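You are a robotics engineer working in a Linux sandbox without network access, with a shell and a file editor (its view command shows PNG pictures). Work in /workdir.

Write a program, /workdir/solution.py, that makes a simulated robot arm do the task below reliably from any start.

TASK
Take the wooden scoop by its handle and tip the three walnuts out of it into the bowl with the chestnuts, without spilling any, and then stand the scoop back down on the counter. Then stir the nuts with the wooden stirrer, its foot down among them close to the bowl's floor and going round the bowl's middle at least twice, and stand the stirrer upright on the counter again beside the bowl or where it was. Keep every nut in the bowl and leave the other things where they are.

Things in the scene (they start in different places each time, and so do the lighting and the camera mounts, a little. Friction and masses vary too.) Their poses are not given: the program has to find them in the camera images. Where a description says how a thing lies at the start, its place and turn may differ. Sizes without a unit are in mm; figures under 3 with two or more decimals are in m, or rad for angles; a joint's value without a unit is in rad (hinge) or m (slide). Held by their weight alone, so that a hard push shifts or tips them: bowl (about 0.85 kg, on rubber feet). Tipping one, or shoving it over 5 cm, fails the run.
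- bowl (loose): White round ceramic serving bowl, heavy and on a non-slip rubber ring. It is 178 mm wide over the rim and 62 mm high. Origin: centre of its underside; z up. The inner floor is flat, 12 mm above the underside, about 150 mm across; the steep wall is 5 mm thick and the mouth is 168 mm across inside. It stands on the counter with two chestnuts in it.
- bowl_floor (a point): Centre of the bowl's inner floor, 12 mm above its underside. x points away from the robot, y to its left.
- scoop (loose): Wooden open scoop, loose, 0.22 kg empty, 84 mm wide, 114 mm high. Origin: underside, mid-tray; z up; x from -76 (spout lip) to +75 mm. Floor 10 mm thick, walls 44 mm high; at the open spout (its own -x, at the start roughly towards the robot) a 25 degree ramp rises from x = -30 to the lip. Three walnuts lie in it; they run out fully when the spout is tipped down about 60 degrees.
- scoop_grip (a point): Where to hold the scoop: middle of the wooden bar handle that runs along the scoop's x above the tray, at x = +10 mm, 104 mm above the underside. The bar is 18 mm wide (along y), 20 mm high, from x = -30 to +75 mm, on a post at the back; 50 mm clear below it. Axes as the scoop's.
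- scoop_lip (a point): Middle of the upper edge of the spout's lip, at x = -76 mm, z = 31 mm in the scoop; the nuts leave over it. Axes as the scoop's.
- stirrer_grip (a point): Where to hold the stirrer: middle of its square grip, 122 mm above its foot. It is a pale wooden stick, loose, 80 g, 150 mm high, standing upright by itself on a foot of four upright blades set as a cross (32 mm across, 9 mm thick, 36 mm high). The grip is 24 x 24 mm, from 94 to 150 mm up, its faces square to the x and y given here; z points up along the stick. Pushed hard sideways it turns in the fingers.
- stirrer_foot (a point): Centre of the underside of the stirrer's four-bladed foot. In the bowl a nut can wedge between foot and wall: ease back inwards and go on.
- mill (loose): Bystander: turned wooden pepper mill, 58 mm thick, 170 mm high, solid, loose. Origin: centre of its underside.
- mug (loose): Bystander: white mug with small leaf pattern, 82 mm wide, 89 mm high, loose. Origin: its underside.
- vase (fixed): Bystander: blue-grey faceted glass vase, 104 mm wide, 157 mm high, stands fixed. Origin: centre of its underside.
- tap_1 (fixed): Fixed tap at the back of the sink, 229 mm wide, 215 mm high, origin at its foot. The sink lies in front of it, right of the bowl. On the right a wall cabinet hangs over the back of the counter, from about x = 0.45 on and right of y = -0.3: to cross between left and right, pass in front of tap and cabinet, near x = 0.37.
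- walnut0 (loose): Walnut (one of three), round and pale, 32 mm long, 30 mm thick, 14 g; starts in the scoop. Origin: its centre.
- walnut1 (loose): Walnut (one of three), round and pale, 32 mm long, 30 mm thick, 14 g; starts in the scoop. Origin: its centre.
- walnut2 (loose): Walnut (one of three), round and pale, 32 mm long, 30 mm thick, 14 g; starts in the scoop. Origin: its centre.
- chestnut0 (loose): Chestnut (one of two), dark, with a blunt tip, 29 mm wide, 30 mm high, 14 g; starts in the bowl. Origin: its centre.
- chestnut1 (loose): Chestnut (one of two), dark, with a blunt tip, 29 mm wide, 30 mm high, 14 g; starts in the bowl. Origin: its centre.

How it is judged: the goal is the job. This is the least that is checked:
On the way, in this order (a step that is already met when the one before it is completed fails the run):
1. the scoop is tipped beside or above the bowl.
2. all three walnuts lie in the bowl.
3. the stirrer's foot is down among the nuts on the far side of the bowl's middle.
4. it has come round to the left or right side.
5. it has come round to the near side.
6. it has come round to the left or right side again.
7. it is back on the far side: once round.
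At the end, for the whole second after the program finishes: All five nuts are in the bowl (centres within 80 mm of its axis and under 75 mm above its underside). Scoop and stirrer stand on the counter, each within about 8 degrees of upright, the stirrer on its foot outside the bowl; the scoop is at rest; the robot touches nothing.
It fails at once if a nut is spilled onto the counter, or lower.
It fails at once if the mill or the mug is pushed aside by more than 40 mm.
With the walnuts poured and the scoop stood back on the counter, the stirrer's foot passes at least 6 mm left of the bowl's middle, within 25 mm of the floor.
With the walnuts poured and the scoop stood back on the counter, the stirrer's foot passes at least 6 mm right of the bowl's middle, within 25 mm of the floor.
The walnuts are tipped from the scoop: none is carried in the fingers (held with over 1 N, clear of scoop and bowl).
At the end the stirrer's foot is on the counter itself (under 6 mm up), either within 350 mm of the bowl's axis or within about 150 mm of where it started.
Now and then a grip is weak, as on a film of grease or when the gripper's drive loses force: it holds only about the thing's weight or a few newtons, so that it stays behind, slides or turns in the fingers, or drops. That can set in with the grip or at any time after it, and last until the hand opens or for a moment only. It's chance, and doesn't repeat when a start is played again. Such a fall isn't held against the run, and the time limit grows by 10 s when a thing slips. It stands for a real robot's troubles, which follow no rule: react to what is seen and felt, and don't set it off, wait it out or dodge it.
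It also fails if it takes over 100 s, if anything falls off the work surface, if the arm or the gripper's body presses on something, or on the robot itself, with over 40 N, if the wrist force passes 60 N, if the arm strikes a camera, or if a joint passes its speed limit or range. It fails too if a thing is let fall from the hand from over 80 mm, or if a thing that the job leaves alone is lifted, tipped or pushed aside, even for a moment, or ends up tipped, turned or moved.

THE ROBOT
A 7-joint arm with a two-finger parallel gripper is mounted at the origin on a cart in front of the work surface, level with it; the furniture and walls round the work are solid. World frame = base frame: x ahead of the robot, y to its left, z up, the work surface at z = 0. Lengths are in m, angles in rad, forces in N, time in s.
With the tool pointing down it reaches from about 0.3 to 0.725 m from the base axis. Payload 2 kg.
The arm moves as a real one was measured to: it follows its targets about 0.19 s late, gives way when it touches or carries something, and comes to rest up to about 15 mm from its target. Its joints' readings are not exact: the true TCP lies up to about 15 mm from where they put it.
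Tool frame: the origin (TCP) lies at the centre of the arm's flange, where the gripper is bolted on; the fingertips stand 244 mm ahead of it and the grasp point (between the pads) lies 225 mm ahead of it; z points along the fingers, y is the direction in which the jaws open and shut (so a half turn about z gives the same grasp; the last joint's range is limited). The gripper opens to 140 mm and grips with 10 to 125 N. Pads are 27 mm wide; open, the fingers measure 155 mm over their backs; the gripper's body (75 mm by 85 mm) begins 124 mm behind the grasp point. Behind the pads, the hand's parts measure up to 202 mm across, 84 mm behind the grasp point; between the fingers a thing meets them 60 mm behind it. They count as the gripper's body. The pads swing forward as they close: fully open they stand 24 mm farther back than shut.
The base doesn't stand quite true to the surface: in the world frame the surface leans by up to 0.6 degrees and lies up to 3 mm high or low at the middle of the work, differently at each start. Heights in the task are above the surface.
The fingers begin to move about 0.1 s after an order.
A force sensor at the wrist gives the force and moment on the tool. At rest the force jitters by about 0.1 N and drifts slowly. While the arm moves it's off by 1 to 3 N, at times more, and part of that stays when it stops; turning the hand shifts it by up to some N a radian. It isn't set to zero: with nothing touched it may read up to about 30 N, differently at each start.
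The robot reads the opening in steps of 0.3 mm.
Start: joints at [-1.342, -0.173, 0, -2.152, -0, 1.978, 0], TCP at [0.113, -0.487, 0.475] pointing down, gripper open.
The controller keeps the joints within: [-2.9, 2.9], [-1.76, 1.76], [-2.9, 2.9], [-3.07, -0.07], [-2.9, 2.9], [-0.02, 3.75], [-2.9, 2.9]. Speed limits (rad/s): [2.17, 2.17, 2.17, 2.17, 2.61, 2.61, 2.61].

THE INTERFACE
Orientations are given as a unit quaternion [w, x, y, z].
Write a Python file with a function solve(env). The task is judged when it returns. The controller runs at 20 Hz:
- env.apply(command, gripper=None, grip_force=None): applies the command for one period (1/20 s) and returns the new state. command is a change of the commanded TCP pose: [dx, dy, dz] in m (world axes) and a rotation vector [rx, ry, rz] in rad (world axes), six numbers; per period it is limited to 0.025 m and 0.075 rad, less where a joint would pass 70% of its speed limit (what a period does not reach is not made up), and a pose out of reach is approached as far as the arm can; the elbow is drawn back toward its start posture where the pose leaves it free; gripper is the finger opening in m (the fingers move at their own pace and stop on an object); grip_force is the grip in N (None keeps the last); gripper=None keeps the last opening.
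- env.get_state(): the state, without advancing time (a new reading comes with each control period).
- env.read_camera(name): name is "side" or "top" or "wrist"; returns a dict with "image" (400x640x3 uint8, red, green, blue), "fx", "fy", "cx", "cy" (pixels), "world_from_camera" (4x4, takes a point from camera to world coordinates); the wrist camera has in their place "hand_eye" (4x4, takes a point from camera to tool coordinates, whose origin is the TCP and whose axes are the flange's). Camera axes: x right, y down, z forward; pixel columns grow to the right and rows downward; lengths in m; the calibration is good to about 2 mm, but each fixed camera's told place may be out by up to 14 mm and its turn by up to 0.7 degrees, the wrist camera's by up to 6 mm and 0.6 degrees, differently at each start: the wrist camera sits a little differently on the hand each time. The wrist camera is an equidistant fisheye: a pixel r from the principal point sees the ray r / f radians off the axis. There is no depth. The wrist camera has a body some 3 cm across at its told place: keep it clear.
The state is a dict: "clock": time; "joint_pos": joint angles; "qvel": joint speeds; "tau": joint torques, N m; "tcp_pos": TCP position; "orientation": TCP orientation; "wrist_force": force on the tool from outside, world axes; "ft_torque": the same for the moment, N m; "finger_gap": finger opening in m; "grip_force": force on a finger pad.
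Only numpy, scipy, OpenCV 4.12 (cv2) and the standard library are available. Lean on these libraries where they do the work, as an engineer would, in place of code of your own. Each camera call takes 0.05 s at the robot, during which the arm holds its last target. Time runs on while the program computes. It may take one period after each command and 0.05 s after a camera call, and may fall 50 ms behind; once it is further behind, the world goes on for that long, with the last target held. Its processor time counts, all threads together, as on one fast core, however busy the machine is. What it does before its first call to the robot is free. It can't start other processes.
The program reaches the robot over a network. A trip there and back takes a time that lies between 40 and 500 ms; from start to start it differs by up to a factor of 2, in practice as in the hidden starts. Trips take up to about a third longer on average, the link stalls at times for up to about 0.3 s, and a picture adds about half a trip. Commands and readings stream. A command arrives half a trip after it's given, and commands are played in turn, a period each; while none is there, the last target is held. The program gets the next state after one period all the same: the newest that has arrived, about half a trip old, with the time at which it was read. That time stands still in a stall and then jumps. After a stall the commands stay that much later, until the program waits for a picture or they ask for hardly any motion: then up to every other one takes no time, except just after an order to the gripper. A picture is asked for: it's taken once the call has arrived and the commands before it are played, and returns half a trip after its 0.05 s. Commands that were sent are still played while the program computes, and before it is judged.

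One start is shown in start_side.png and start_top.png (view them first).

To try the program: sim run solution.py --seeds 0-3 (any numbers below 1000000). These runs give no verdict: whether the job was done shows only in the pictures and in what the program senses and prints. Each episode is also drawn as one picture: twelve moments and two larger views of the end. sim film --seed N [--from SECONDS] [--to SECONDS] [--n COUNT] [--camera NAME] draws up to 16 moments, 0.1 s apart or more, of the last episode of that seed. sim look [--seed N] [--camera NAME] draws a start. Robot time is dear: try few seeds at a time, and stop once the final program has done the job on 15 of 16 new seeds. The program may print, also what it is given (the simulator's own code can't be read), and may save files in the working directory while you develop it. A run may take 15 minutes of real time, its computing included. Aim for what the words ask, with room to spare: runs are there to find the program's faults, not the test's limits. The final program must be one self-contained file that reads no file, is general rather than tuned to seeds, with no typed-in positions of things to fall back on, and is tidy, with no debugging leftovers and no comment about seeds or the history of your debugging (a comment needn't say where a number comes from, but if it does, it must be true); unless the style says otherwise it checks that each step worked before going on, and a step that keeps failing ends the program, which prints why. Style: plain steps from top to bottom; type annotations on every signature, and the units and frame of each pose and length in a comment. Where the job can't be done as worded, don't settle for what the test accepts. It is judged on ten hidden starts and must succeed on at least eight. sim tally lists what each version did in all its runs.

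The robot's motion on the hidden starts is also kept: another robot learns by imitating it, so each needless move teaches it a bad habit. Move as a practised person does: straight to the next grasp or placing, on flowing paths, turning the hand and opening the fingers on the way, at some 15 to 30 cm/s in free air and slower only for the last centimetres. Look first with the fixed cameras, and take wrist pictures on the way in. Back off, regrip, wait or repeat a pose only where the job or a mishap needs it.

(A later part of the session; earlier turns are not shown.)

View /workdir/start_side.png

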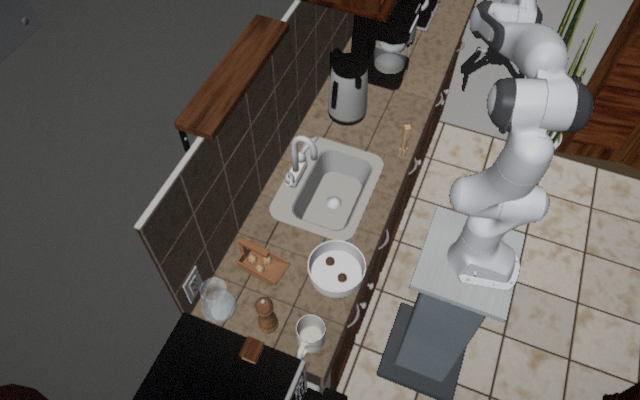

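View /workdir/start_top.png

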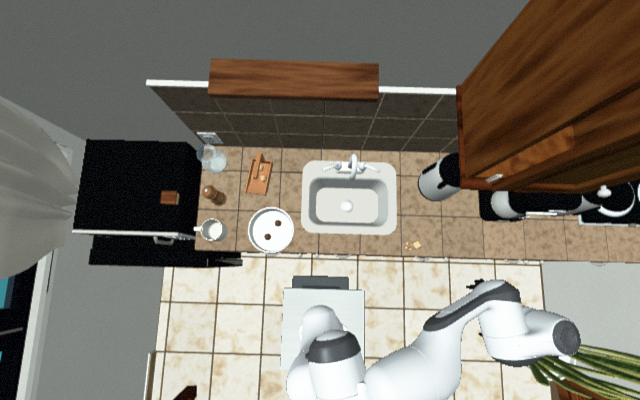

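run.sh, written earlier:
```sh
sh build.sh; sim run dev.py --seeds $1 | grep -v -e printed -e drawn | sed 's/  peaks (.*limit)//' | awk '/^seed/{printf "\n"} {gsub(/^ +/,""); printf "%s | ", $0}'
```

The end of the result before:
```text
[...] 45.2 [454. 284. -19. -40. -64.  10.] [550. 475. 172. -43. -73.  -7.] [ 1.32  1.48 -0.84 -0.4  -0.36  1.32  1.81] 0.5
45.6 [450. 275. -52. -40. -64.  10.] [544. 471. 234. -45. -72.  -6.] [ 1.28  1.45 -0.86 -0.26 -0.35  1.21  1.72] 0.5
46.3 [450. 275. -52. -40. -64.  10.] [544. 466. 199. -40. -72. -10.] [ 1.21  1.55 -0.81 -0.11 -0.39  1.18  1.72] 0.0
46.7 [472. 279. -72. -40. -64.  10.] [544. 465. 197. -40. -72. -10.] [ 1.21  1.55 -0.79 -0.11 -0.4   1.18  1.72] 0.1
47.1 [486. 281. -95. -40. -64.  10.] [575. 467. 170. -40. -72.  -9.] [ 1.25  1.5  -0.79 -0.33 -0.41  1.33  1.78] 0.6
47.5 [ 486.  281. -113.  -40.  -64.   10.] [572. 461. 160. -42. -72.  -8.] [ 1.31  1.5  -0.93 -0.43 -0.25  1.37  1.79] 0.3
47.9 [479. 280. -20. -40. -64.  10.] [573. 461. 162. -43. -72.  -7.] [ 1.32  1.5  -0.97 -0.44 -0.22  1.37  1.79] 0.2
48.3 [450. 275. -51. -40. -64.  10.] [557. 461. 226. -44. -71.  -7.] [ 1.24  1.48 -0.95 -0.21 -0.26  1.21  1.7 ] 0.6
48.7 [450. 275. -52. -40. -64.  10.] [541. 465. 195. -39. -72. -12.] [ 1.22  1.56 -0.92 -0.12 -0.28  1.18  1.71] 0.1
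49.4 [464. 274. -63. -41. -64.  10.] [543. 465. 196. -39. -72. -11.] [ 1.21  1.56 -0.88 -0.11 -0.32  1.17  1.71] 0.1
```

```bash
cd /workdir && cat p3_arm.py p4_task.py
```

```bash
cd /workdir && cat p1_vision.py p2_survey.py | head -420; cat run.sh; cat wrap.py
```

```text


# ---------------------------------------------------------------- arm

PERIOD = 0.05  # s
PICTURE_AGE = 0.08  # by which a picture is older than the readings that come with it (s)
FAST, CARRY = 0.30, 0.24  # in free air, with an empty and a loaded hand (m/s)
NEAR, SLOW, FEEL = 0.15, 0.07, 0.035  # close to things, over the last centimetres, into contact (m/s)
TURN_RATE = 0.72  # rad/s
TRIM_LIMIT = np.repeat((0.03, 0.1), 3)  # m, rad
GRIP_FORCE = 90.0  # N
OPENING = 0.046  # of the fingers round a handle (m)
Leg = tuple[Array, float]  # hand pose (world) and the speed (m/s) on the way to it


class Slipped(Exception):
    """A thing is neither in the fingers nor where it was left."""


class Arm:
    """Streams hand poses to the robot, trims out its tracking error and watches the grip."""

    def __init__(self, env: Any) -> None:
        self.env = env
        self.state = env.get_state()
        self.anchor()
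        self.trimming = True  # off while the hand is in contact
        self.rest = self.state["wrist_force"]  # the sensor's reading with nothing touched (N, world axes)
        self.opening = self.state["finger_gap"]  # ordered finger opening (m)
        self.held_gap: float | None = None  # finger opening on the held thing (m)
        self.mount = np.eye(4)  # true wrist camera from its told pose (hand frame)

    def anchor(self) -> None:
        """Take the arm to be commanded to where it stands."""
        self.target = self.hand  # wanted hand pose (world)
        self.recent = [self.target] * 12  # the last targets, oldest first
        self.sent = self.target @ FLANGE  # commanded TCP pose (world)
        self.trim = np.zeros(6)  # added to the wanted pose (m, rad, world axes)

    @property
    def hand(self) -> Array:
        """The hand's pose (world) by the newest joint readings."""
        tcp = pose(self.state["tcp_pos"])
        tcp[:3, :3] = Rotation.from_quat(np.roll(self.state["orientation"], -1)).as_matrix()
        return tcp @ inv(FLANGE)

    @property
    def push(self) -> Array:
        """Force on the tool (N, world axes), zeroed at the last picture."""
        return self.state["wrist_force"] - self.rest

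    def weak(self) -> bool:
        """Whether the pads press far less hard than they were told to."""
        return self.state["grip_force"] < 0.5 * GRIP_FORCE

    def step(self, target: Array) -> None:
        """Send one period's hand pose (world)."""
        self.target, self.recent = target, self.recent[1:] + [target]
        change = difference(nudged(target, self.trim) @ FLANGE, self.sent)
        change /= max(1.0, np.linalg.norm(change[:3]) / 0.024, np.linalg.norm(change[3:]) / 0.07)
        self.state = self.env.apply(change, self.opening, GRIP_FORCE)
        self.sent = nudged(self.sent, change)
        if self.trimming:
            # The arm runs late, so it is compared with the nearest of its targets of a moment ago.
            hand = self.hand
            error = min((difference(old, hand) for old in self.recent[:7:2]), key=span)
            speed = span(difference(target, self.recent[0])) / (11 * PERIOD)
            self.trim += 0.08 * error / (1 + (speed / 0.07) ** 2)
            self.trim = self.trim.clip(-TRIM_LIMIT, TRIM_LIMIT)
        if self.held_gap is not None and self.state["finger_gap"] < self.held_gap - 0.008:
            self.held_gap = None
            raise Slipped("it has slipped out of the fingers")

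    def move(self, *legs: Leg, until: Callable[[], bool] = lambda: False) -> bool:
        """Flow through (hand pose, speed in m/s) legs; True if `until` cut the move short."""
        start = self.target
        knots, times = [np.zeros(6)], [0.0]
        for goal, speed in legs:
            knots.append(difference(goal, start))
            leg = knots[-1] - knots[-2]
            turn_rate = TURN_RATE * min(1.0, speed / NEAR)
            times.append(times[-1] + max(np.linalg.norm(leg[:3]) / speed,
                                         np.linalg.norm(leg[3:]) / turn_rate, PERIOD))
        window = np.hanning(11)[1:-1] / 5  # rounds the corners, the start and the stop
        clock = np.arange(-7, times[-1] / PERIOD + 9) * PERIOD
        path = [np.convolve(np.interp(clock, times, axis), window, "valid") for axis in np.transpose(knots)]
        for change in np.transpose(path):
            self.step(nudged(start, change))
            if until():
                return True
        return False

    def hold(self, until: Callable[[], bool], seconds: float) -> bool:
        """Keep the target until a condition is met (True) or the time is up."""
        for _ in range(round(seconds / PERIOD)):
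            if until():
                return True
            self.step(self.target)
        return until()

    def settle(self, within: float, seconds: float) -> None:
        """Let the arm catch up with its target, to within a distance (m)."""
        self.hold(lambda: np.linalg.norm(self.hand[:3, 3] - self.target[:3, 3]) < within, seconds)

    def feel_down(self, *legs: Leg) -> None:
        """Move down through the legs, but only until something bears the hand; then rest on it."""
        pushes = [0.0]

        def touching() -> bool:
            pushes.append(self.push[2])
            return min(pushes[-2:]) > 3.0

        if self.move(*legs, until=touching) or self.hold(touching, 0.3):
            self.trimming = False
            self.step(raised(self.target, self.hand[2, 3] - self.target[2, 3] - 0.002))

    def close(self, width: float) -> None:
        """Close the fingers and check that they hold something of a width (m)."""
        self.opening, self.trimming = 0.0, False
        self.hold(lambda: self.state["grip_force"] > 4.0, 1.2)
        self.hold(lambda: not self.weak(), 0.35)
        self.trimming = True
        if abs(self.state["finger_gap"] - width) > 0.008:
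            raise Slipped("the fingers have not closed on its grip")
        self.held_gap = min(self.state["finger_gap"], width)

    def release(self) -> None:
        """Open the fingers where they are."""
        self.held_gap, self.opening, self.trimming = None, OPENING, False
        self.hold(lambda: self.state["finger_gap"] > OPENING - 0.012, 1.0)
        self.trimming = True

    def look(self) -> View:
        """Take a wrist picture; what the hand itself covers is marked as hidden."""
        before, asked = self.hand, self.state["clock"]
        shot = self.env.read_camera("wrist")
        self.state = self.env.get_state()
        self.rest = self.state["wrist_force"]
        self.recent = self.recent[4:] + [self.target] * 4
        age = PICTURE_AGE / max(self.state["clock"] - asked, PICTURE_AGE)
        hand = nudged(self.hand, age * difference(before, self.hand))
        # What a joint's limit has cut from a command is never made up, so a large lag at rest is written off.
        if span(difference(self.target, self.hand)) > 0.022 and abs(self.state["qvel"]).max() < 0.08:
            self.anchor()
        view = View(shot, hand @ self.mount @ FLANGE @ shot["hand_eye"], hand)
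        fingers = pads(self.state["finger_gap"]) + [box((-0.02, 0.02), (-0.08, 0.08), (0.035, 0.13))]
        near = cv2.dilate(view.silhouette(fingers, hand), np.ones((7, 7)))
        view.hidden = cv2.dilate(near * (view.bright < -0.7), np.ones((5, 5))).astype(np.float32)
        return view

    def calibrate(self) -> View:
        """Find how the wrist camera sits on the hand, from where it sees the open pads."""
        view = self.look()
        view.hidden[:] = 0
        seen, share = fit_outline(view, ramp(view.bright, -0.1, -1.0), pads(self.state["finger_gap"]),
                                  self.hand, (0.004, 0.004, 0.004, 0.006, 0.006, 0.006))
        # Only about half of the pads' outline stands out from the fingers. With less, the told place stays.
        if share > 0.3:
            self.mount = inv(seen) @ self.hand
            view.camera = self.hand @ self.mount @ FLANGE @ view.shot["hand_eye"]
        return view


# ---------------------------------------------------------------- picking up and putting down

CROSSING = (0.38, -0.10)  # the way between left and right, in front of tap and cabinet (m, world)


def crossing(start: Array, goal: Array, speed: float) -> list[Leg]:
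    """The leg that keeps the hand in front of the tap, if its way between two poses (world) passes it."""
    if (start[1, 3] - CROSSING[1]) * (goal[1, 3] - CROSSING[1]) >= 0:
        return []
    middle = nudged(start, difference(goal, start) * (CROSSING[1] - start[1, 3]) / (goal[1, 3] - start[1, 3]))
    return [(pose((*CROSSING, middle[2, 3]), yaw_of(middle), min(tip_of(middle), 0.2)), speed)]


def grasp_pose(scene: Scene, thing: Thing) -> Array:
    """The hand pose (world) that takes a thing by its grip, however it stands or lies."""
    if thing is scene.scoop:
        return thing.pose @ thing.grip
    if thing.upright:
        # Of its four faces, come from the one that leans the wrist away from the wall and the cabinet.
        liked = max(0.7 * azimuth(thing.pose), -0.2)
        quarters = round(wrapped(liked - yaw_of(thing.pose)) / (np.pi / 2))
        thing.pose = thing.pose @ pose(yaw=quarters * np.pi / 2)
        return thing.pose @ thing.grip
    # Fallen over: come from above, and keep the fingertips off the rim, bowl floor or counter below.
    hand = thing.pose @ pose(thing.grip[:3, 3], tip=np.clip(lean_of(thing.pose), 0.35, 1.2))
    off_centre = apart(hand, scene.bowl)
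    below = scene.bowl[2, 3] + (FLOOR if off_centre < 0.062 else RIM if off_centre < 0.108 else 0.0)
    yaw = azimuth(hand) + np.clip(wrapped(yaw_of(hand) - azimuth(hand)), -2.7, 2.7)  # the last joint's range
    return pose((*hand[:2, 3], max(hand[2, 3], below + 0.024)), yaw, tip_of(hand))


def pick_up(arm: Arm, scene: Scene, thing: Thing) -> None:
    """Go to a thing, place it exactly with a wrist picture on the way in, and close the fingers on it."""
    arm.opening = OPENING
    goal = grasp_pose(scene, thing)
    if span(difference(goal, arm.target)) > 0.03:
        hover = goal @ pose((-0.010, 0, 0.068))
        legs = [(arm.target @ pose((0, 0, 0.11)), CARRY)] if arm.target[2, 3] < 0.17 else []
        legs += crossing(legs[0][0] if legs else arm.target, hover, FAST)
        arm.move(*legs, (hover @ pose((-0.012, 0, 0.02)), FAST), (hover, NEAR))
        arm.settle(0.008, 0.3)

    view = arm.look()
    if not locate(view, thing):
        raise Slipped("it is not where it was seen")
    if thing.grasp is None and thing is scene.scoop:  # this picture also shows its neighbours
        locate_bowl(view, scene)
        if scene.stirrer.pose[1, 3] > 0:
            locate(view, scene.stirrer)

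    goal = grasp_pose(scene, thing)
    if thing.grasp is None and thing.upright:
        thing.home = thing.pose
    legs = [(goal @ pose((0, 0, 0.03)), NEAR)] if arm.target[2, 3] > goal[2, 3] + 0.04 else []
    if arm.move(*legs, (goal, SLOW), until=lambda: np.linalg.norm(arm.push) > 10):
        raise Slipped("the fingers have met something on the way down")
    arm.settle(0.004, 0.8)
    thing.grasp, thing.shifted = squared(inv(thing.pose) @ arm.hand), False
    arm.close(thing.width)


def lift(arm: Arm, thing: Thing, extra: float = 0.0) -> list[Leg]:
    """The legs that take a held thing straight up to its carrying height plus some extra (m), if it is lower."""
    lowest = transform(arm.target @ inv(thing.grasp), np.concatenate(thing.parts))[:, 2].min()
    rise = thing.home[2, 3] + thing.carry_height + extra - lowest
    return [(raised(arm.target, 0.2 * rise), NEAR), (raised(arm.target, rise), CARRY)] if rise > 0.012 else []


def holding(thing: Thing, place: Array) -> Array:
    """The hand pose that holds a thing at a place (both world), leaning no more than there is room for."""
    hand = place @ thing.grasp
    return pose(hand[:3, 3], yaw_of(hand), np.clip(tip_of(hand), 0.05, 0.75))


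def put_down(arm: Arm, thing: Thing, place: Array, legs: list[Leg]) -> None:
    """Carry a thing along the legs and on to a place (world), stand it there by feel and let go."""
    goal = holding(thing, place)
    if apart(arm.target, goal) > 0.02:
        above = raised(goal, thing.carry_height)
        legs = legs + crossing(legs[-1][0] if legs else arm.target, above, CARRY) + [(above, CARRY)]
    if legs or arm.target[2, 3] > goal[2, 3] + 0.03:
        arm.move(*legs, (raised(goal, 0.025), NEAR))
    locate_in_hand(arm.look(), thing)
    goal = holding(thing, place)
    beyond = 0.008 if arm.weak() else 0.03  # m; a weak grip slides before the contact can be felt
    arm.feel_down((raised(goal, min(0.012, arm.target[2, 3] - goal[2, 3])), SLOW), (raised(goal, -beyond), FEEL))
    let_go(arm, thing, place[2, 3])


def let_go(arm: Arm, thing: Thing, height: float) -> None:
    """Open the fingers on a thing that stands on a surface at a height (m, world)."""
    left = arm.hand @ inv(thing.grasp)
    thing.pose = pose((*left[:2, 3], height), yaw_of(left))
    arm.release()


def confirm_standing(arm: Arm, thing: Thing) -> None:
    """See that a thing still stands where it was let go."""
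    if not locate(arm.look(), thing, reach=0.024):
        raise Slipped("it has not stayed standing")


def resting_poses(scene: Scene, thing: Thing, lost: Array) -> list[list[Array]]:
    """How a thing may lie under the hand pose where it was lost: upright poses, then tipped ones (world)."""
    def guess(height: float, yaw: float, tip: float = 0.0) -> Array:
        """The thing with its origin at a height (m) above the counter and its middle under the hand."""
        frame = pose((*lost[:2, 3], scene.bowl[2, 3] + height), yaw, tip)
        return nudged(frame, -0.07 * frame[:3, 2] * (1, 1, 0))

    off_centre = apart(lost, scene.bowl)
    if thing is scene.scoop:
        yaws = yaw_of(lost) + np.arange(-0.9, 1.0, 0.3)
        upright, fallen = [guess(0, yaw) for yaw in yaws], []
        on_bowl = [guess(height, yaw, tip) for yaw in yaws[1:-1] for height in (0.03, 0.06)
                   for tip in (-0.5, -0.25, 0, 0.25, 0.5, 0.75)]
    else:
        yaws = np.arange(-np.pi, np.pi, np.pi / 12)
        upright = [guess(FLOOR if off_centre < 0.07 else 0, yaw) for yaw in STIRRER_TURNS]
        fallen = [guess(0.015, yaw, -np.pi / 2) for yaw in yaws]
        on_bowl = [guess(FLOOR + 0.013, yaw, tip) for yaw in yaws for tip in (-0.8, -1.2, -1.5)]
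    tipped = fallen + (on_bowl if off_centre < 0.18 else [])
    return [upright, tipped] if tipped else [upright]


def find_again(arm: Arm, scene: Scene, thing: Thing) -> None:
    """Rise above where a thing was lost and find it: upright, fallen over, or resting on the bowl."""
    arm.held_gap, arm.opening, arm.trimming = None, OPENING, True
    lost, height = arm.hand, 0.235  # hand pose, and its height for the search (m), both world
    for back in (0.0, 0.06):
        above = pose((min(lost[0, 3], 0.60) - back, lost[1, 3], height), 0.4 * azimuth(lost), 0.25)
        arm.move((raised(arm.target, height - arm.target[2, 3]), CARRY), (above, CARRY))
        arm.settle(0.006, 0.5)
        view = arm.look()
        if apart(lost, scene.bowl) < 0.18:
            locate_bowl(view, scene)
        if any(locate(view, thing, guesses, 0.12) for guesses in resting_poses(scene, thing, lost)):
            return
    raise StepFailed(f"the {thing.name} cannot be found again")


def is_put_away(scene: Scene, thing: Thing) -> bool:
    """Whether a thing was last seen upright on the counter, beside the bowl or where it came from."""
    on_counter = thing.upright and thing.pose[2, 3] < scene.bowl[2, 3] + 0.02
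    return on_counter and (0.095 < apart(thing.pose, scene.bowl) < 0.3 or apart(thing.pose, thing.home) < 0.06)


# ---------------------------------------------------------------- pouring

POUR_ATTEMPTS = 4
FULL_TIP = 66  # degrees


def pouring_yaw(scene: Scene) -> float:
    """Heading (rad, world) at which a hand leaning far over the bowl stays clear of the robot's base."""
    return azimuth(scene.bowl) - 1.26


def pouring(scene: Scene, degrees: float) -> Array:
    """Hand pose (world) that tips the scoop about its lip, kept as low as the bowl's rim allows."""
    height = np.interp(degrees, (0, 15, 30, 45, 65), (0.111, 0.097, 0.085, 0.076, 0.072))  # lip above counter (m)
    lip = scene.bowl @ pose(yaw=pouring_yaw(scene)) @ pose((0.025, 0, height), tip=np.radians(degrees))
    hand = lip @ inv(SCOOP_LIP) @ scene.scoop.grasp
    return pose(hand[:3, 3], yaw_of(hand), min(tip_of(hand), 1.42))  # the last joint's range ends soon after


def tip_out(arm: Arm, scene: Scene) -> bool:
    """Carry the scoop to the bowl and tip it; True if it is then empty. A failing grip ends it early."""
    scoop = scene.scoop
    if arm.move(*lift(arm, scoop), (pouring(scene, 0), CARRY), until=arm.weak):
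        return False
    view = arm.look()
    locate_in_hand(view, scoop)
    if scoop.shifted:
        return False
    if not scene.bowl_seen:
        locate_bowl(view, scene)
    if not scene.bowl_seen:
        raise StepFailed("the wrist camera does not show the bowl")

    # Slowest where the nuts start to roll.
    stages = ((12, NEAR), (22, 0.1), (32, 0.1), (42, 0.1), (54, NEAR), (FULL_TIP, NEAR))  # degrees, m/s
    arm.move(*[(pouring(scene, degrees), speed) for degrees, speed in stages], until=arm.weak)
    arm.settle(0.008, 0.3)
    view = arm.look()
    locate_in_hand(view, scoop)
    if walnuts_left(view, scoop) and not scoop.shifted and not arm.weak():
        arm.move((pouring(scene, 45), CARRY), (pouring(scene, FULL_TIP + 4), CARRY))  # rock a stuck one loose
        arm.settle(0.003, 0.8)
        view = arm.look()
        locate_in_hand(view, scoop)
    return not walnuts_left(view, scoop)


def way_back(arm: Arm, scene: Scene) -> list[Leg]:
    """The legs that clear the bowl with the scoop and bring it nearly level before it turns for home."""
    scoop = scene.scoop
    if apart(arm.target, holding(scoop, scoop.home)) <= 0.02:
        return []
    legs = lift(arm, scoop, 0.013)
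    if tip_of(arm.target @ inv(scoop.grasp)) > 0.3:
        legs.append((raised(pouring(scene, 15), 0.01), CARRY))
    return legs


def pour_walnuts(arm: Arm, scene: Scene) -> None:
    """Empty the scoop into the bowl and stand it back where it was."""
    scoop, empty = scene.scoop, False
    for _ in range(POUR_ATTEMPTS):
        try:
            pick_up(arm, scene, scoop)
            empty = empty or tip_out(arm, scene)
            put_down(arm, scoop, scoop.home, way_back(arm, scene))
            if empty:
                confirm_standing(arm, scoop)
            else:
                print("Scoop: not emptied with this grip, taking a new one")
        except Slipped as slip:
            print(f"Scoop: {slip}")
            find_again(arm, scene, scoop)
        if empty and is_put_away(scene, scoop):
            return
    raise StepFailed(f"the scoop is not emptied and back on the counter after {POUR_ATTEMPTS} attempts")


# ---------------------------------------------------------------- stirring

STIR_ATTEMPTS = 6
STIR_RADIUS = 0.039  # of the foot's circle: wide enough to push nuts that lie at the wall (m)
STIR_HEIGHT = 0.007  # of the foot above the bowl's floor (m)
STIR_RATE = 3.2  # rad/s
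STIR_TURNS = 2.3


def in_bowl(scene: Scene, yaw: float, foot: Any) -> Array:
    """Hand pose (world) that holds the stirrer upright with its foot at a point (m, bowl frame)."""
    return pose(scene.bowl[:3, 3] + foot, yaw) @ scene.stirrer.grasp


def over_bowl(scene: Scene, yaw: float) -> Array:
    """Hand pose (world) that holds the stirrer above the bowl, where its foot shows against the middle."""
    return in_bowl(scene, yaw, (-0.022 * np.cos(yaw), -0.022 * np.sin(yaw), CARRY_HEIGHT))


def foot_of(arm: Arm, scene: Scene) -> Array:
    """Where the held stirrer's foot is (m, bowl frame)."""
    return (arm.hand @ inv(scene.stirrer.grasp))[:3, 3] - scene.bowl[:3, 3]


def carry_to_bowl(arm: Arm, scene: Scene) -> bool:
    """Bring the stirrer upright over the bowl; False if the grip fails while it is being lifted."""
    stirrer = scene.stirrer
    if not stirrer.upright:
        high = raised(arm.target, 0.23 - arm.target[2, 3])
        over = raised(over_bowl(scene, pouring_yaw(scene)), 0.02)
        if abs(wrapped(yaw_of(high) - azimuth(high))) > 1.5:  # unwind the last joint first
            arm.move((high, CARRY), (pose(high[:3, 3], 0.0), CARRY))
            high = arm.target
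        arm.move((high, CARRY), *crossing(high, over, CARRY),
                 (pose((*over[:2, 3], high[2, 3]), yaw_of(over), 0.2), CARRY), (over, CARRY))
        return True
    legs = lift(arm, stirrer)
    over = over_bowl(scene, np.clip(yaw_of(arm.target), 0.0, 0.9))
    legs += crossing(legs[-1][0] if legs else arm.target, over, CARRY)
    if stirrer.carry_height > CARRY_HEIGHT:
        legs.append((raised(over, stirrer.carry_height - CARRY_HEIGHT), CARRY))
    legs.append((over, CARRY))
    return not arm.move(*legs, until=lambda: arm.weak() and apart(arm.target, stirrer.pose) < 0.015)


def enter_bowl(arm: Arm, scene: Scene) -> None:
    """Lower the stirrer between the nuts until its foot is felt to touch the floor."""
    stirrer, yaw = scene.stirrer, yaw_of(arm.target)
    for _ in range(3):
        arm.settle(0.008, 0.3)
        view = arm.look()
        locate_in_hand(view, stirrer)
        locate_bowl(view, scene)
        if stirrer.upright and nuts_seen(view, scene.bowl) < 4:
            raise StepFailed("the walnuts do not show in the bowl")
        spot = free_spot(view, scene.bowl)
        beyond = 0.012 if arm.weak() else 0.037  # m
        arm.feel_down((in_bowl(scene, yaw, spot + (0, 0, FLOOR + 0.038)), 0.12),
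                      (in_bowl(scene, yaw, spot + (0, 0, FLOOR - beyond)), 0.045))
        above_floor = foot_of(arm, scene)[2] - FLOOR  # as far as the arm's readings go (m)
        stirrer.shifted |= above_floor < -0.02  # it has been pushed up through the fingers
        if above_floor < 0.012:
            return
        arm.trimming = True
        arm.move((over_bowl(scene, yaw), NEAR))  # it has come down on a nut
    raise StepFailed("the stirrer's foot does not get down to the bowl's floor")


def circle(arm: Arm, scene: Scene) -> bool:
    """Stir, starting with the foot on the floor; True once the arm's readings show enough turns.

    If the grip fails or the foot sticks, the foot is put back on the floor.
    """
    yaw, foot = yaw_of(arm.target), foot_of(arm, scene)
    floor = height = foot[2]  # m, bowl frame
    radius, angle, rate, turned = np.hypot(*foot[:2]), np.arctan2(foot[1], foot[0]), 0.0, 0.0
    arm.trimming = True
    for _ in range(round(10 / PERIOD)):
        # Ease inwards off a wedged nut, and upwards off one under the foot.
        push = arm.push
        radius = max(radius - 0.003, 0.012) if np.hypot(*push[:2]) > 5 else min(radius + 0.0012, STIR_RADIUS)
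        height += 0.002 if push[2] > 5 else np.clip(floor + STIR_HEIGHT - height, -0.002, 0.003)
        rate = min(rate + 0.4, STIR_RATE)
        angle += rate * PERIOD
        arm.step(in_bowl(scene, yaw, (radius * np.cos(angle), radius * np.sin(angle), height)))
        before, foot = foot, foot_of(arm, scene)
        if foot[2] < floor + 0.02:
            turned += wrapped(np.arctan2(foot[1], foot[0]) - np.arctan2(before[1], before[0]))
        if turned > STIR_TURNS * 2 * np.pi:
            return True
        if arm.weak():
            break
    arm.move((in_bowl(scene, yaw, (0, 0, floor + STIR_HEIGHT)), SLOW))
    arm.feel_down((in_bowl(scene, yaw, (0, 0, floor - 0.012)), FEEL))
    return False


def stir(arm: Arm, scene: Scene) -> bool:
    """Take the stirrer into the bowl, stir and lift it out; False if it was stood down for a new grip."""
    stirrer = scene.stirrer
    if not carry_to_bowl(arm, scene):
        put_down(arm, stirrer, stirrer.pose, [])
        return False
    enter_bowl(arm, scene)
    if stirrer.upright and not stirrer.shifted and not arm.weak() and circle(arm, scene):
        arm.move((over_bowl(scene, yaw_of(arm.target)), NEAR))
        locate_in_hand(arm.look(), stirrer)
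        if not stirrer.shifted:
            return True
        enter_bowl(arm, scene)  # the foot was not where it was taken to be, so the turns do not count
    let_go(arm, stirrer, scene.bowl[2, 3] + FLOOR)
    return False


def stir_nuts(arm: Arm, scene: Scene) -> None:
    """Stir the nuts and stand the stirrer back where it was."""
    stirrer, stirred = scene.stirrer, False
    for _ in range(STIR_ATTEMPTS):
        try:
            pick_up(arm, scene, stirrer)
            if not stirred or not stirrer.upright:  # a fallen stirrer is stood up in the bowl
                if not stir(arm, scene):
                    print("Stirrer: taking a new grip")
                    continue
                stirred = True
            put_down(arm, stirrer, stirrer.home, lift(arm, stirrer))
            arm.move((arm.target @ pose((0, 0, 0.07)), NEAR))
            arm.settle(0.008, 0.3)
            confirm_standing(arm, stirrer)
        except Slipped as slip:
            print(f"Stirrer: {slip}")
            find_again(arm, scene, stirrer)
        if stirred and is_put_away(scene, stirrer):
            return
    raise StepFailed(f"the nuts are not stirred and the stirrer put back after {STIR_ATTEMPTS} attempts")


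# ---------------------------------------------------------------- the job

def solve(env: Any) -> None:
    """Look, pour, stir."""
    try:
        shot = env.read_camera("top")
        scene = survey(View(shot, shot["world_from_camera"]))
        arm = Arm(env)
        view = arm.calibrate()
        if scene.stirrer.pose[1, 3] < 0:  # on the right it shows in this first wrist picture
            locate(view, scene.stirrer)
        pour_walnuts(arm, scene)
        stir_nuts(arm, scene)
        print("Done: walnuts poured, nuts stirred, scoop and stirrer standing.")
    except StepFailed as failure:
        print(f"Stopped: {failure}")
```

```text
"""Tip the walnuts from the scoop into the bowl, then stir the nuts.

Lengths are in m, angles in rad, forces in N and times in s. A pose is a 4x4 matrix that takes
points from a thing's own frame to the world (robot base) frame, unless its comment names another
frame. The hand frame has its origin at the grasp point, z back along the fingers, y along the
jaws' travel and the wrist camera on its -x side.
"""
from dataclasses import dataclass
from itertools import product
from typing import Any, Callable

import cv2
import numpy as np
from numpy.linalg import inv
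from scipy.optimize import least_squares
from scipy.spatial.transform import Rotation

cv2.setNumThreads(1)
Array = np.ndarray


class StepFailed(Exception):
    """A step cannot be done; the message says why."""


# ---------------------------------------------------------------- geometry

def pose(xyz: Any = (0, 0, 0), yaw: float = 0.0, tip: float = 0.0) -> Array:
    """Pose at xyz (m), turned by yaw about z, then tipped so that its -x end goes down (rad)."""
    matrix = np.eye(4)
    matrix[:3, :3] = Rotation.from_euler("ZY", [yaw, -tip]).as_matrix()
    matrix[:3, 3] = xyz
    return matrix


def from_twist(twist: Array) -> Array:
    """Pose from a shift (m) and a rotation vector (rad), six numbers."""
    matrix = np.eye(4)
    matrix[:3, :3] = cv2.Rodrigues(np.array(twist[3:], float))[0]
    matrix[:3, 3] = twist[:3]
    return matrix


def difference(goal: Array, start: Array) -> Array:
    """Shift (m) and rotation vector (rad), in world axes, that take one pose to another."""
    turn = Rotation.from_matrix(goal[:3, :3] @ start[:3, :3].T)
    return np.r_[goal[:3, 3] - start[:3, 3], turn.as_rotvec()]


def nudged(start: Array, change: Any) -> Array:
    """Pose after a shift (m) and, if given, a rotation vector (rad), in world axes."""
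    moved = from_twist(np.r_[change, np.zeros(6 - len(change))])
    moved[:3, :3] = moved[:3, :3] @ start[:3, :3]
    moved[:3, 3] += start[:3, 3]
    return moved


def raised(frame: Array, height: float) -> Array:
    """A pose lifted by a height (m)."""
    return nudged(frame, (0, 0, height))


def span(change: Array) -> float:
    """Size (m) of a shift and turn, the turn counted at a hand's length."""
    return float(np.linalg.norm(change * (1, 1, 1, 0.2, 0.2, 0.2)))


def transform(frame: Array, points: Any) -> Array:
    """Points (m) given in a frame, expressed in that frame's parent."""
    return np.asarray(points) @ frame[:3, :3].T + frame[:3, 3]


def yaw_of(frame: Array) -> float:
    """Heading (rad, world) of a frame, read from its y axis so that tipping does not change it."""
    return float(np.arctan2(-frame[0, 1], frame[1, 1]))


def tip_of(frame: Array) -> float:
    """Angle (rad) by which a frame's -x end is tipped down."""
    return float(np.arctan2(frame[2, 0], frame[2, 2]))


def lean_of(frame: Array) -> float:
    """Angle (rad) between a frame's z axis and the vertical."""
    return float(np.arccos(np.clip(frame[2, 2], -1, 1)))


def azimuth(frame: Array) -> float:
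    """Direction (rad, world) in which a frame's origin lies from the robot's base."""
    return float(np.arctan2(frame[1, 3], frame[0, 3]))


def apart(one: Array, other: Array) -> float:
    """Level distance (m) between the origins of two poses."""
    return float(np.linalg.norm(one[:2, 3] - other[:2, 3]))


def wrapped(angle: float) -> float:
    """The same angle (rad) within a half turn of zero."""
    return (angle + np.pi) % (2 * np.pi) - np.pi


def box(x: tuple, y: tuple, z: tuple) -> Array:
    """Corners of a box from its extents (m)."""
    return np.array(list(product(x, y, z)))


def ring(radius: float, z: float, count: int = 36) -> Array:
    """Points on a level circle round the z axis (m)."""
    angle = np.linspace(0, 2 * np.pi, count, endpoint=False)
    return np.c_[radius * np.cos(angle), radius * np.sin(angle), np.full(count, z)]


# Shapes, as lists of convex parts: corner points in m, in each thing's own frame.
BOWL = [np.r_[ring(0.0897, 0.062), ring(0.0835, 0.002)]]
SCOOP = [np.r_[box((-0.076, 0.069), (-0.042, 0.042), (0.031,)),
               box((-0.072, 0.069), (-0.042, 0.042), (0.044,)),
               box((-0.034, 0.069), (-0.042, 0.042), (0.0,))],
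         box((-0.030, 0.075), (-0.009, 0.009), (0.094, 0.114)),
         box((0.058, 0.075), (-0.009, 0.009), (0.044, 0.094))]
STIRRER = [box((-0.011, 0.011), (-0.011, 0.011), (0.094, 0.150)),
           np.r_[ring(0.008, 0.036, 8), ring(0.009, 0.094, 8)],
           box((-0.0155, 0.0155), (-0.004, 0.004), (0.0, 0.036)),
           box((-0.004, 0.004), (-0.0155, 0.0155), (0.0, 0.036))]
FLOOR, RIM = 0.012, 0.062  # heights in the bowl frame (m)
SCOOP_LIP = pose((-0.076, 0, 0.031))  # scoop frame
FLANGE = np.array([[1, 0, 0, 0], [0, -1, 0, 0], [0, 0, -1, 0.225], [0, 0, 0, 1.0]])  # TCP, hand frame


def pads(gap: float) -> list[Array]:
    """The two finger pads (m, hand frame) at a finger opening (m)."""
    tip = -0.019 + 0.024 * (gap / 0.14) ** 2.5
    return [box((-0.0135, 0.0135), (side * gap / 2, side * (gap / 2 + 0.0075)), (tip, tip + 0.065))
            for side in (-1, 1)]


# ---------------------------------------------------------------- vision

# Search grid over the counter (m, world).
CELL = 0.003
GRID = np.stack(np.meshgrid(np.arange(0.24, 0.78, CELL), np.arange(-0.56, 0.60, CELL), [0.0],
                            indexing="ij"), -1)[:, :, 0]
ON_COUNTER = (abs(GRID[..., 0] - 0.5) < 0.21) & (abs(GRID[..., 1] - 0.02) < 0.50)


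def ramp(values: Array, low: float, high: float) -> Array:
    """0 at low, 1 at high, linear in between."""
    return np.clip((values - low) / (high - low), 0, 1).astype(np.float32)


def sample(image: Array, pixels: Array) -> Array:
    """Image values at a 2-D array of pixel positions; 0 outside the image."""
    return cv2.remap(image, pixels.astype(np.float32), None, cv2.INTER_LINEAR)


class View:
    """One picture with maps of its colours, and the poses (world) of its camera and of the hand."""

    def __init__(self, shot: dict, camera: Array, hand: Array | None = None) -> None:
        self.shot, self.camera, self.hand = shot, camera, hand
        logs = np.log(cv2.GaussianBlur(shot["image"].astype(np.float32), (0, 0), 0.7) + 4)
        colour = cv2.transform(logs, np.array([[1, -1, 0], [0, 1, -1], [1 / 3, 1 / 3, 1 / 3]]))
        # Hues are scaled so that white china is 0 and the counter is 1, whatever the light.
        seen = sample(colour, self.project(GRID[::3, ::3]))[ON_COUNTER[::3, ::3]]
        seen = seen[seen[:, 2] > np.percentile(seen[:, 2], 98) - 1.3]
        white = np.median(seen[seen[:, 2] > np.percentile(seen[:, 2], 96)], axis=0)
        counter = np.median(seen[seen[:, 0] > white[0] + 0.07], axis=0)
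        self.bright = (colour[..., 2] - counter[2]).astype(np.float32)
        self.dark = self.bright < -1.2
        self.red, self.yellow = (
            np.where(self.dark, 1, (colour[..., i] - white[i]) / (counter[i] - white[i])).astype(np.float32)
            for i in (0, 1))
        # Each thing is higher than its surroundings in the map of its name.
        self.maps = {"bowl": 1.1 - self.red.clip(0, 1), "scoop": 0.8 * self.red.clip(0.5, 2.4),
                     "stirrer": 1.4 * np.maximum(self.yellow.clip(0, 1.9), ramp(self.red, 0.15, 0.7))}
        self.hidden = np.zeros(self.red.shape, np.float32)

    def project(self, points: Array) -> Array:
        """Pixel positions of world points (m)."""
        local = (points - self.camera[:3, 3]) @ self.camera[:3, :3]
        if "hand_eye" in self.shot:
            off_axis = np.hypot(local[..., :1], local[..., 1:2]) + 1e-9
            plane = local[..., :2] * np.arctan2(off_axis, local[..., 2:]) / off_axis
        else:
            plane = local[..., :2] / local[..., 2:]
        return plane * (self.shot["fx"], self.shot["fy"]) + (self.shot["cx"], self.shot["cy"])

    def silhouette(self, parts: list[Array], frame: Array) -> Array:
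        """Mask of the pixels that a shape at a pose covers."""
        mask = np.zeros(self.red.shape, np.uint8)
        for part in parts:
            corners = np.round(16 * self.project(transform(frame, part))).astype(np.int32)
            cv2.fillConvexPoly(mask, cv2.convexHull(corners), 1, shift=4)
        return mask

    def outline(self, parts: list[Array], frame: Array) -> tuple[Array, Array]:
        """Points (m, own frame) on the outline of a shape at a pose, and outward image normals."""
        points, along = [], []
        for part in parts:
            corners = self.project(transform(frame, part)).astype(np.float32)
            hull = cv2.convexHull(corners, returnPoints=False)[:, 0]
            for a, b in zip(hull, np.roll(hull, -1)):
                count = int(min(np.linalg.norm(corners[b] - corners[a]), 300) / 4 + 0.5)
                points.append(part[a] + np.outer((np.arange(count) + 0.5) / max(count, 1), part[b] - part[a]))
                along.append(np.tile(part[b] - part[a], (count, 1)))
        points, along = np.concatenate(points), np.concatenate(along)
        pixels = self.project(transform(frame, points))
        normals = (self.project(transform(frame, points + 0.01 * along)) - pixels)[:, ::-1] * (1, -1)
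        normals /= np.linalg.norm(normals, axis=1, keepdims=True)
        inside = np.all((pixels > 3) & (pixels < np.array(self.red.shape[::-1]) - 4), axis=1)
        covered = np.maximum(self.silhouette(parts, frame), self.hidden)
        keep = inside & (sample(covered, (pixels + 3 * normals)[None])[0] < 0.3)
        return points[keep], normals[keep]


def fit_outline(view: View, chart: Array, parts: list[Array], guess: Array, spread: Any) -> tuple[Array, float]:
    """Move a shape from a guessed pose until its outline lies where a colour map falls off.

    spread is how far the guess may be out along and about its own axes (m, rad). Returns the pose
    (world) and the share of the outline that fits.
    """
    change, share = np.zeros(7), 0.0  # in units of spread; the seventh lets the outline swell

    def placed(trial: Array) -> Array:
        return guess @ from_twist(trial[:6] * spread)

    for reach in (10, 7, 4, 3):  # pixels
        points, normals = view.outline(parts, placed(change))
        if len(points) < 20:
            return guess, 0.0
        pixels = view.project(transform(placed(change), points))
        steps = np.arange(-reach - 1.5, reach + 1.6, 0.5)
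        rays = pixels[:, None] + steps[:, None] * normals[:, None]
        profile, steps = sample(chart, rays), steps[3:-3]
        drop = (profile[:, :-6] - profile[:, 6:]).clip(0) * (sample(view.hidden, rays)[:, 3:-3] < 0.1)
        best = steps[np.argmax(np.sqrt(drop) * (1 - 0.4 * abs(steps) / reach), axis=1)]
        weight = drop ** 2 * (abs(steps - best[:, None]) <= 2)
        found = drop.max(axis=1) > 0.3
        edges = (pixels + normals * (weight @ steps / (weight.sum(axis=1) + 1e-9))[:, None])[found]
        points, normals = points[found], normals[found]

        def misfit(trial: Array) -> Array:
            off = np.sum((view.project(transform(placed(trial), points)) - edges) * normals, axis=1)
            off = (off + 0.5 * trial[6]) * 3 / reach
            return np.r_[np.sign(off) * np.sqrt(np.log1p(off ** 2)) * reach / 4, trial]

        result = least_squares(misfit, change, method="lm", x_scale=1.0, max_nfev=45, xtol=1e-3, ftol=1e-3)
        change = result.x
        share = np.sum(abs(result.fun[:-7]) < 0.8) / max(len(found), 40)
    return placed(change), float(share)


def search(view: View, name: str, parts: list[Array], guesses: list[Array], reach: float,
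           spread: Any, starts: int = 3) -> tuple[Array, float]:
    """Slide each guessed pose (world) level by up to reach (m), then fit from the best few."""
    soft = cv2.GaussianBlur(view.maps[name], (0, 0), 2.0)
    steps = np.linspace(-reach, reach, 2 * int(np.ceil(reach / 0.008)) + 1)
    shifts = np.array(list(product(steps, steps, [0.0])))
    ranked = []
    for guess in guesses:
        points, normals = (x[::2] for x in view.outline(parts, guess))
        if len(points) >= 10:
            pixels = view.project(transform(guess, points) + shifts[:, None])
            inner, outer = (sample(soft, pixels + side * normals) for side in (-4, 4))
            score = np.mean((inner - outer).clip(-0.5, 0.5) * (outer > 0), axis=1)
            ranked.append((score.max(), nudged(guess, shifts[score.argmax()])))
    ranked.sort(key=lambda entry: -entry[0])
    fits = [fit_outline(view, view.maps[name], parts, start, spread) for _, start in ranked[:starts]]
    return max(fits, key=lambda fit: fit[1], default=(guesses[0], 0.0))


# ---------------------------------------------------------------- the things

# Hand poses in each thing's own frame. Both lean the wrist away from the wall's shelf and cabinet.
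SCOOP_GRIP = pose((0.010, 0, 0.100), tip=0.21)
STIRRER_GRIP = pose((0, 0, 0.122), tip=0.35)
CARRY_HEIGHT = 0.082  # of a thing's underside above the counter, to clear the bowl's rim (m)
STIRRER_TURNS = (0.0, -0.52, 0.52)  # guesses (rad) that cover its four-fold symmetry


@dataclass
class Thing:
    """Something to be picked up."""
    name: str
    parts: list[Array]
    width: float  # between the pads when held (m)
    grip: Array  # the hand pose to hold it with (its own frame)
    carry_height: float  # of its underside above the counter (m)
    pose: Array  # where it was last seen out of the hand (world)
    home: Array  # where it stood before it was first picked up (world)
    grasp: Array | None = None  # the hand pose it is actually held with (its own frame)
    shifted: bool = False  # it has moved in the fingers since they closed

    @property
    def upright(self) -> bool:
        return lean_of(self.pose) < 0.12


@dataclass
class Scene:
    """All that is known about the things on the counter."""
    bowl: Array  # pose (world)
    scoop: Thing
    stirrer: Thing
    bowl_seen: bool = False  # the wrist camera has placed the bowl


def survey(view: View) -> Scene:
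    """Find the things, to within a few cm, in a picture from the top camera."""
    def plan(mask: Array, *heights: float) -> Array:
        """The mask as seen from straight above, averaged over some heights (m)."""
        return np.mean([sample(mask, view.project(GRID + (0, 0, z))) for z in heights], axis=0)

    def contrast(chart: Array, distance: Array) -> Array:
        """Inside minus surround of a shape, given as distances (m) from its edge."""
        inside, around = distance <= 0, (distance > 0.003) & (distance < 0.018)
        return cv2.filter2D(chart, -1, (inside / inside.sum() - around / around.sum()).astype(np.float32))

    def disc(chart: Array, radius: float) -> Array:
        """Contrast of a disc with a radius (m)."""
        cells = int(radius / CELL) + 7
        return contrast(chart, np.hypot(*np.mgrid[-cells:cells + 1, -cells:cells + 1]) * CELL - radius)

    def peak(name: str, score: Array, least: float) -> Array:
        """The place (m, world) on the counter with the best score."""
        score = score * ON_COUNTER
        if score.max() < least:
            raise StepFailed(f"the top camera does not show the {name}")
        return GRID.reshape(-1, 3)[score.argmax()]

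    def away(place: Array, distance: float) -> Array:
        """The grid cells more than a distance (m) from a place (m, world)."""
        return np.linalg.norm(GRID - place, axis=-1) > distance

    pale, orange = ramp(view.red, 0.8, 0.3), ramp(view.red, 1.3, 1.8)
    bowl = peak("bowl", disc(plan(pale, 0.05), 0.088), 0.4)

    tray, (u, v) = plan(orange, 0.035), np.mgrid[-35:36, -35:36] * CELL
    yaws = np.radians(np.arange(-78, 79, 6))
    scores = [contrast(tray, np.maximum(abs(u * np.cos(yaw) + v * np.sin(yaw)) - 0.076,
                                        abs(v * np.cos(yaw) - u * np.sin(yaw)) - 0.042)) for yaw in yaws]
    best = np.argmax([score[ON_COUNTER].max() for score in scores])
    scoop = peak("scoop", scores[best], 0.3)

    free = away(bowl, 0.1) & away(scoop, 0.065)
    mill = peak("mill", disc(plan(orange, 0.02, 0.08, 0.14), 0.025) * free * away(scoop, 0.085), 0.0)

    # Mug and vase are the two small pale things left of the bowl; the mug is the brighter.
    jars = disc(plan(pale, 0.02, 0.05, 0.085), 0.044) * away(bowl, 0.115) * (GRID[..., 1] > bowl[1])
    first = peak("mug", jars, 0.0)
    vase, mug = sorted((first, peak("vase", jars * away(first, 0.085), 0.0)),
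                       key=lambda jar: plan(view.bright, 0.02)[~away(jar, 0.025)].mean())

    # The stirrer is only a little yellower than the counter round it, and its top is brighter.
    counter = (~view.dark & (abs(view.red - 1) < 0.35) & (abs(view.yellow - 1) < 0.4)).astype(np.float32)
    red, yellow, bright = (x - cv2.blur(x * counter, (31, 31)) / (cv2.blur(counter, (31, 31)) + 1e-3)
                           for x in (view.red, view.yellow, view.bright))
    straw = ramp(yellow - 0.5 * red.clip(0), 0.05, 0.35) * (abs(view.red - 1.25) < 0.65)
    stick = disc(plan(straw, 0.02, 0.07, 0.11, 0.145), 0.012).clip(0)
    top = disc(plan(straw * ramp(bright, 0, 0.2), 0.15), 0.012).clip(0)
    free &= away(mill, 0.05) & (cv2.blur(plan(counter, 0), (35, 35)) > 0.3)
    stirrer = peak("stirrer", np.sqrt(stick * top) * free, 0.15)

    # It is carried over any bystander that it would pass closely on its way to the bowl.
    stirrer_height = CARRY_HEIGHT
    for place, radius, height in ((mill, 0.029, 0.170), (mug, 0.041, 0.089), (vase, 0.052, 0.157)):  # m
        gaps = np.linalg.norm(np.linspace(stirrer, bowl, 40) - place, axis=1) - radius
        if gaps.min() < min(0.045, gaps[0] - 0.003):
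            stirrer_height = max(stirrer_height, height + 0.02)

    scoop, stirrer = pose(scoop, yaws[best]), pose(stirrer)
    return Scene(pose(bowl), Thing("scoop", SCOOP, 0.018, SCOOP_GRIP, CARRY_HEIGHT, scoop, scoop),
                 Thing("stirrer", STIRRER, 0.024, STIRRER_GRIP, stirrer_height, stirrer, stirrer))


def locate_bowl(view: View, scene: Scene) -> None:
    """Update the bowl's pose from a wrist picture, if it shows there."""
    found, share = search(view, "bowl", BOWL, [scene.bowl], 0.04, (0.03, 0.03, 0.006, 0.005, 0.005, 0.001))
    if share > 0.5:
        scene.bowl, scene.bowl_seen = pose(found[:3, 3]), True


def locate(view: View, thing: Thing, guesses: list[Array] | None = None, reach: float = 0.04) -> bool:
    """Update a thing's pose from a wrist picture; False if it is not within reach (m) of a guess.

    The guesses (world) are all upright or all tipped; by default they are its last pose.
    """
    if guesses is None:
        turns = STIRRER_TURNS if thing.name == "stirrer" and thing.upright else (0,)
        guesses = [thing.pose @ pose(yaw=turn) for turn in turns]
    upright = lean_of(guesses[0]) < 0.12
    # How far a guess may be out (m, rad, own axes): a thing on a surface is tightly bound to it.
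    if upright:
        spread = (0.03, 0.03, 0.003 if thing.name == "stirrer" else 0.008, 0.005, 0.005, 0.4)
    elif thing.name == "stirrer":
        spread = (0.004, 0.03, 0.02, 0.2, 0.08, 0.6)
    else:
        spread = (0.03, 0.03, 0.02, 0.2, 0.2, 0.3)
    found, share = search(view, thing.name, thing.parts, guesses, reach, spread, 3 if len(guesses) < 9 else 8)
    if share < (0.72 if upright and reach > 0.05 else 0.58):
        return False
    if upright:
        found = pose(found[:3, 3], yaw_of(found))
    elif thing.name == "stirrer":  # its spin does not matter: the pads square it up
        found = pose(found[:3, 3], np.arctan2(found[1, 2], found[0, 2]), -lean_of(found))
    thing.pose = found
    return True


def squared(grasp: Array) -> Array:
    """A hand pose in a thing's frame, once the pads have centred the thing and squared it up."""
    return pose((grasp[0, 3], 0, grasp[2, 3]), tip=tip_of(grasp))


def locate_in_hand(view: View, thing: Thing) -> None:
    """Update how a thing lies in the fingers, where it can slide and swing about the jaws' axis."""
    centre = pose(thing.grip[:3, 3])
    parts = [part - centre[:3, 3] for part in thing.parts]
    spread = (0.004, 0.002, 0.006, 0.015, 0.2, 0.015)  # m, rad, own axes
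    expected = view.hand @ inv(thing.grasp) @ centre
sh build.sh; sim run dev.py --seeds $1 | grep -v -e printed -e drawn | sed 's/  peaks (.*limit)//' | awk '/^seed/{printf "\n"} {gsub(/^ +/,""); printf "%s | ", $0}'


_solve = solve
INJECT = {}
def D(T): return '[%.0f %.0f %.0f y%.0f t%.0f]' % (*T[:3,3]*1e3, np.degrees(yaw_of(T)), np.degrees(tip_of(T)))
def solve(env):
    import pickle
    G=globals(); T=lambda: '%.1f'%env.get_state()['clock']; last=[0]; flags={}
    def tap(name, show):
        f=G[name]
        def g(*a,**k):
            flags.setdefault(name,T())
            r=f(*a,**k); m=show(r,*a)
            if m: print(T(),m)
            return r
        G[name]=g
    def keep(r,*a): last[0]=round(r[1],2)
    tap('search',keep)
    tap('locate',lambda r,v,t,*a:f'{t.name} {r} {D(t.pose)} {last[0]}')
    tap('locate_bowl',lambda r,v,s:f'bowl {D(s.bowl)} {last[0]} nuts {nuts_seen(v,s.bowl):.1f}')
    tap('locate_in_hand',lambda r,v,t:f'held {D(t.grasp)} {"SHIFTED" if t.shifted else ""}')
    tap('walnuts_left',lambda r,*a:'WALNUTS LEFT' if r else '')
    tap('enter_bowl',lambda r,a,s:f'floor {(foot_of(a,s)*1e3).round()}')
    tap('circle',lambda r,*a:f'circle {r}')
    tap('pick_up',lambda r,a,s,t:f'picked {D(t.grasp)}')
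    tap('put_down',lambda *a:''); tap('tip_out',lambda *a:''); tap('carry_to_bowl',lambda *a:'')
    fd=Arm.feel_down
    def feel(s,*l):
        r=fd(s,*l)
        if s.trimming: print('NO TOUCH')
        return r
    Arm.feel_down=feel
    key='%05d'%(int(abs(env.get_state()['wrist_force'][0])*1e4)%100000); inj=INJECT.get(key)
    class Rec:
        def __init__(s): s.log=[]; s.pics=[]; s.on=None
        def fake(s,st): return dict(st,grip_force=88.) if s.on and inj[2]=='grease' and st['grip_force']>3 else st
        def apply(s,c,g=None,f=None):
            if inj and inj[0] in flags and s.on is None and float(T())>float(flags[inj[0]])+inj[1] and g==0:
                s.on=True; s.t0=float(T()); s.gap=env.get_state()['finger_gap']; print(T(),'INJECT',inj)
            if s.on and (g>0 or float(T())>s.t0+inj[3]): s.on=False
            if len(s.log)%100==99: pickle.dump((s.log,[]),open('data/last.pkl','wb'))
            st=env.apply(c,(s.gap+.008 if s.on and inj[2]=='drop' else inj[4] if s.on and len(inj)>4 else g),(10 if s.on else f)); s.log.append((np.array(c),g,st))
            if s.on and inj[2]=='drop': st=dict(st,grip_force=88.)
            return s.fake(st)
        def get_state(s): return s.fake(env.get_state())
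        def read_camera(s,n):
            b=env.get_state(); p=env.read_camera(n); s.pics.append(dict(p,name=n,before=b,state=env.get_state())); return p
    r=Rec(); name=f'data/r{key}.pkl'; print(name)
    try: _solve(r)
    finally:
        pickle.dump((r.log,r.pics),open(name,"wb"))
        g=[(round(s['clock'],1),round(s['grip_force']),round(s['finger_gap']*1e3,1)) for (_,o,s),(_,_,p) in zip(r.log[1:],r.log) if o==0 and s['grip_force']<p['grip_force']-6]
        Q=np.array([s['joint_pos'] for _,_,s in r.log]); print('dips',g,'q4min %.2f q7max %.2f'%(Q[:,3].min(),abs(Q[:,6]).max()))
        pickle.dump((r.log,r.pics),open(name,'wb'))
```

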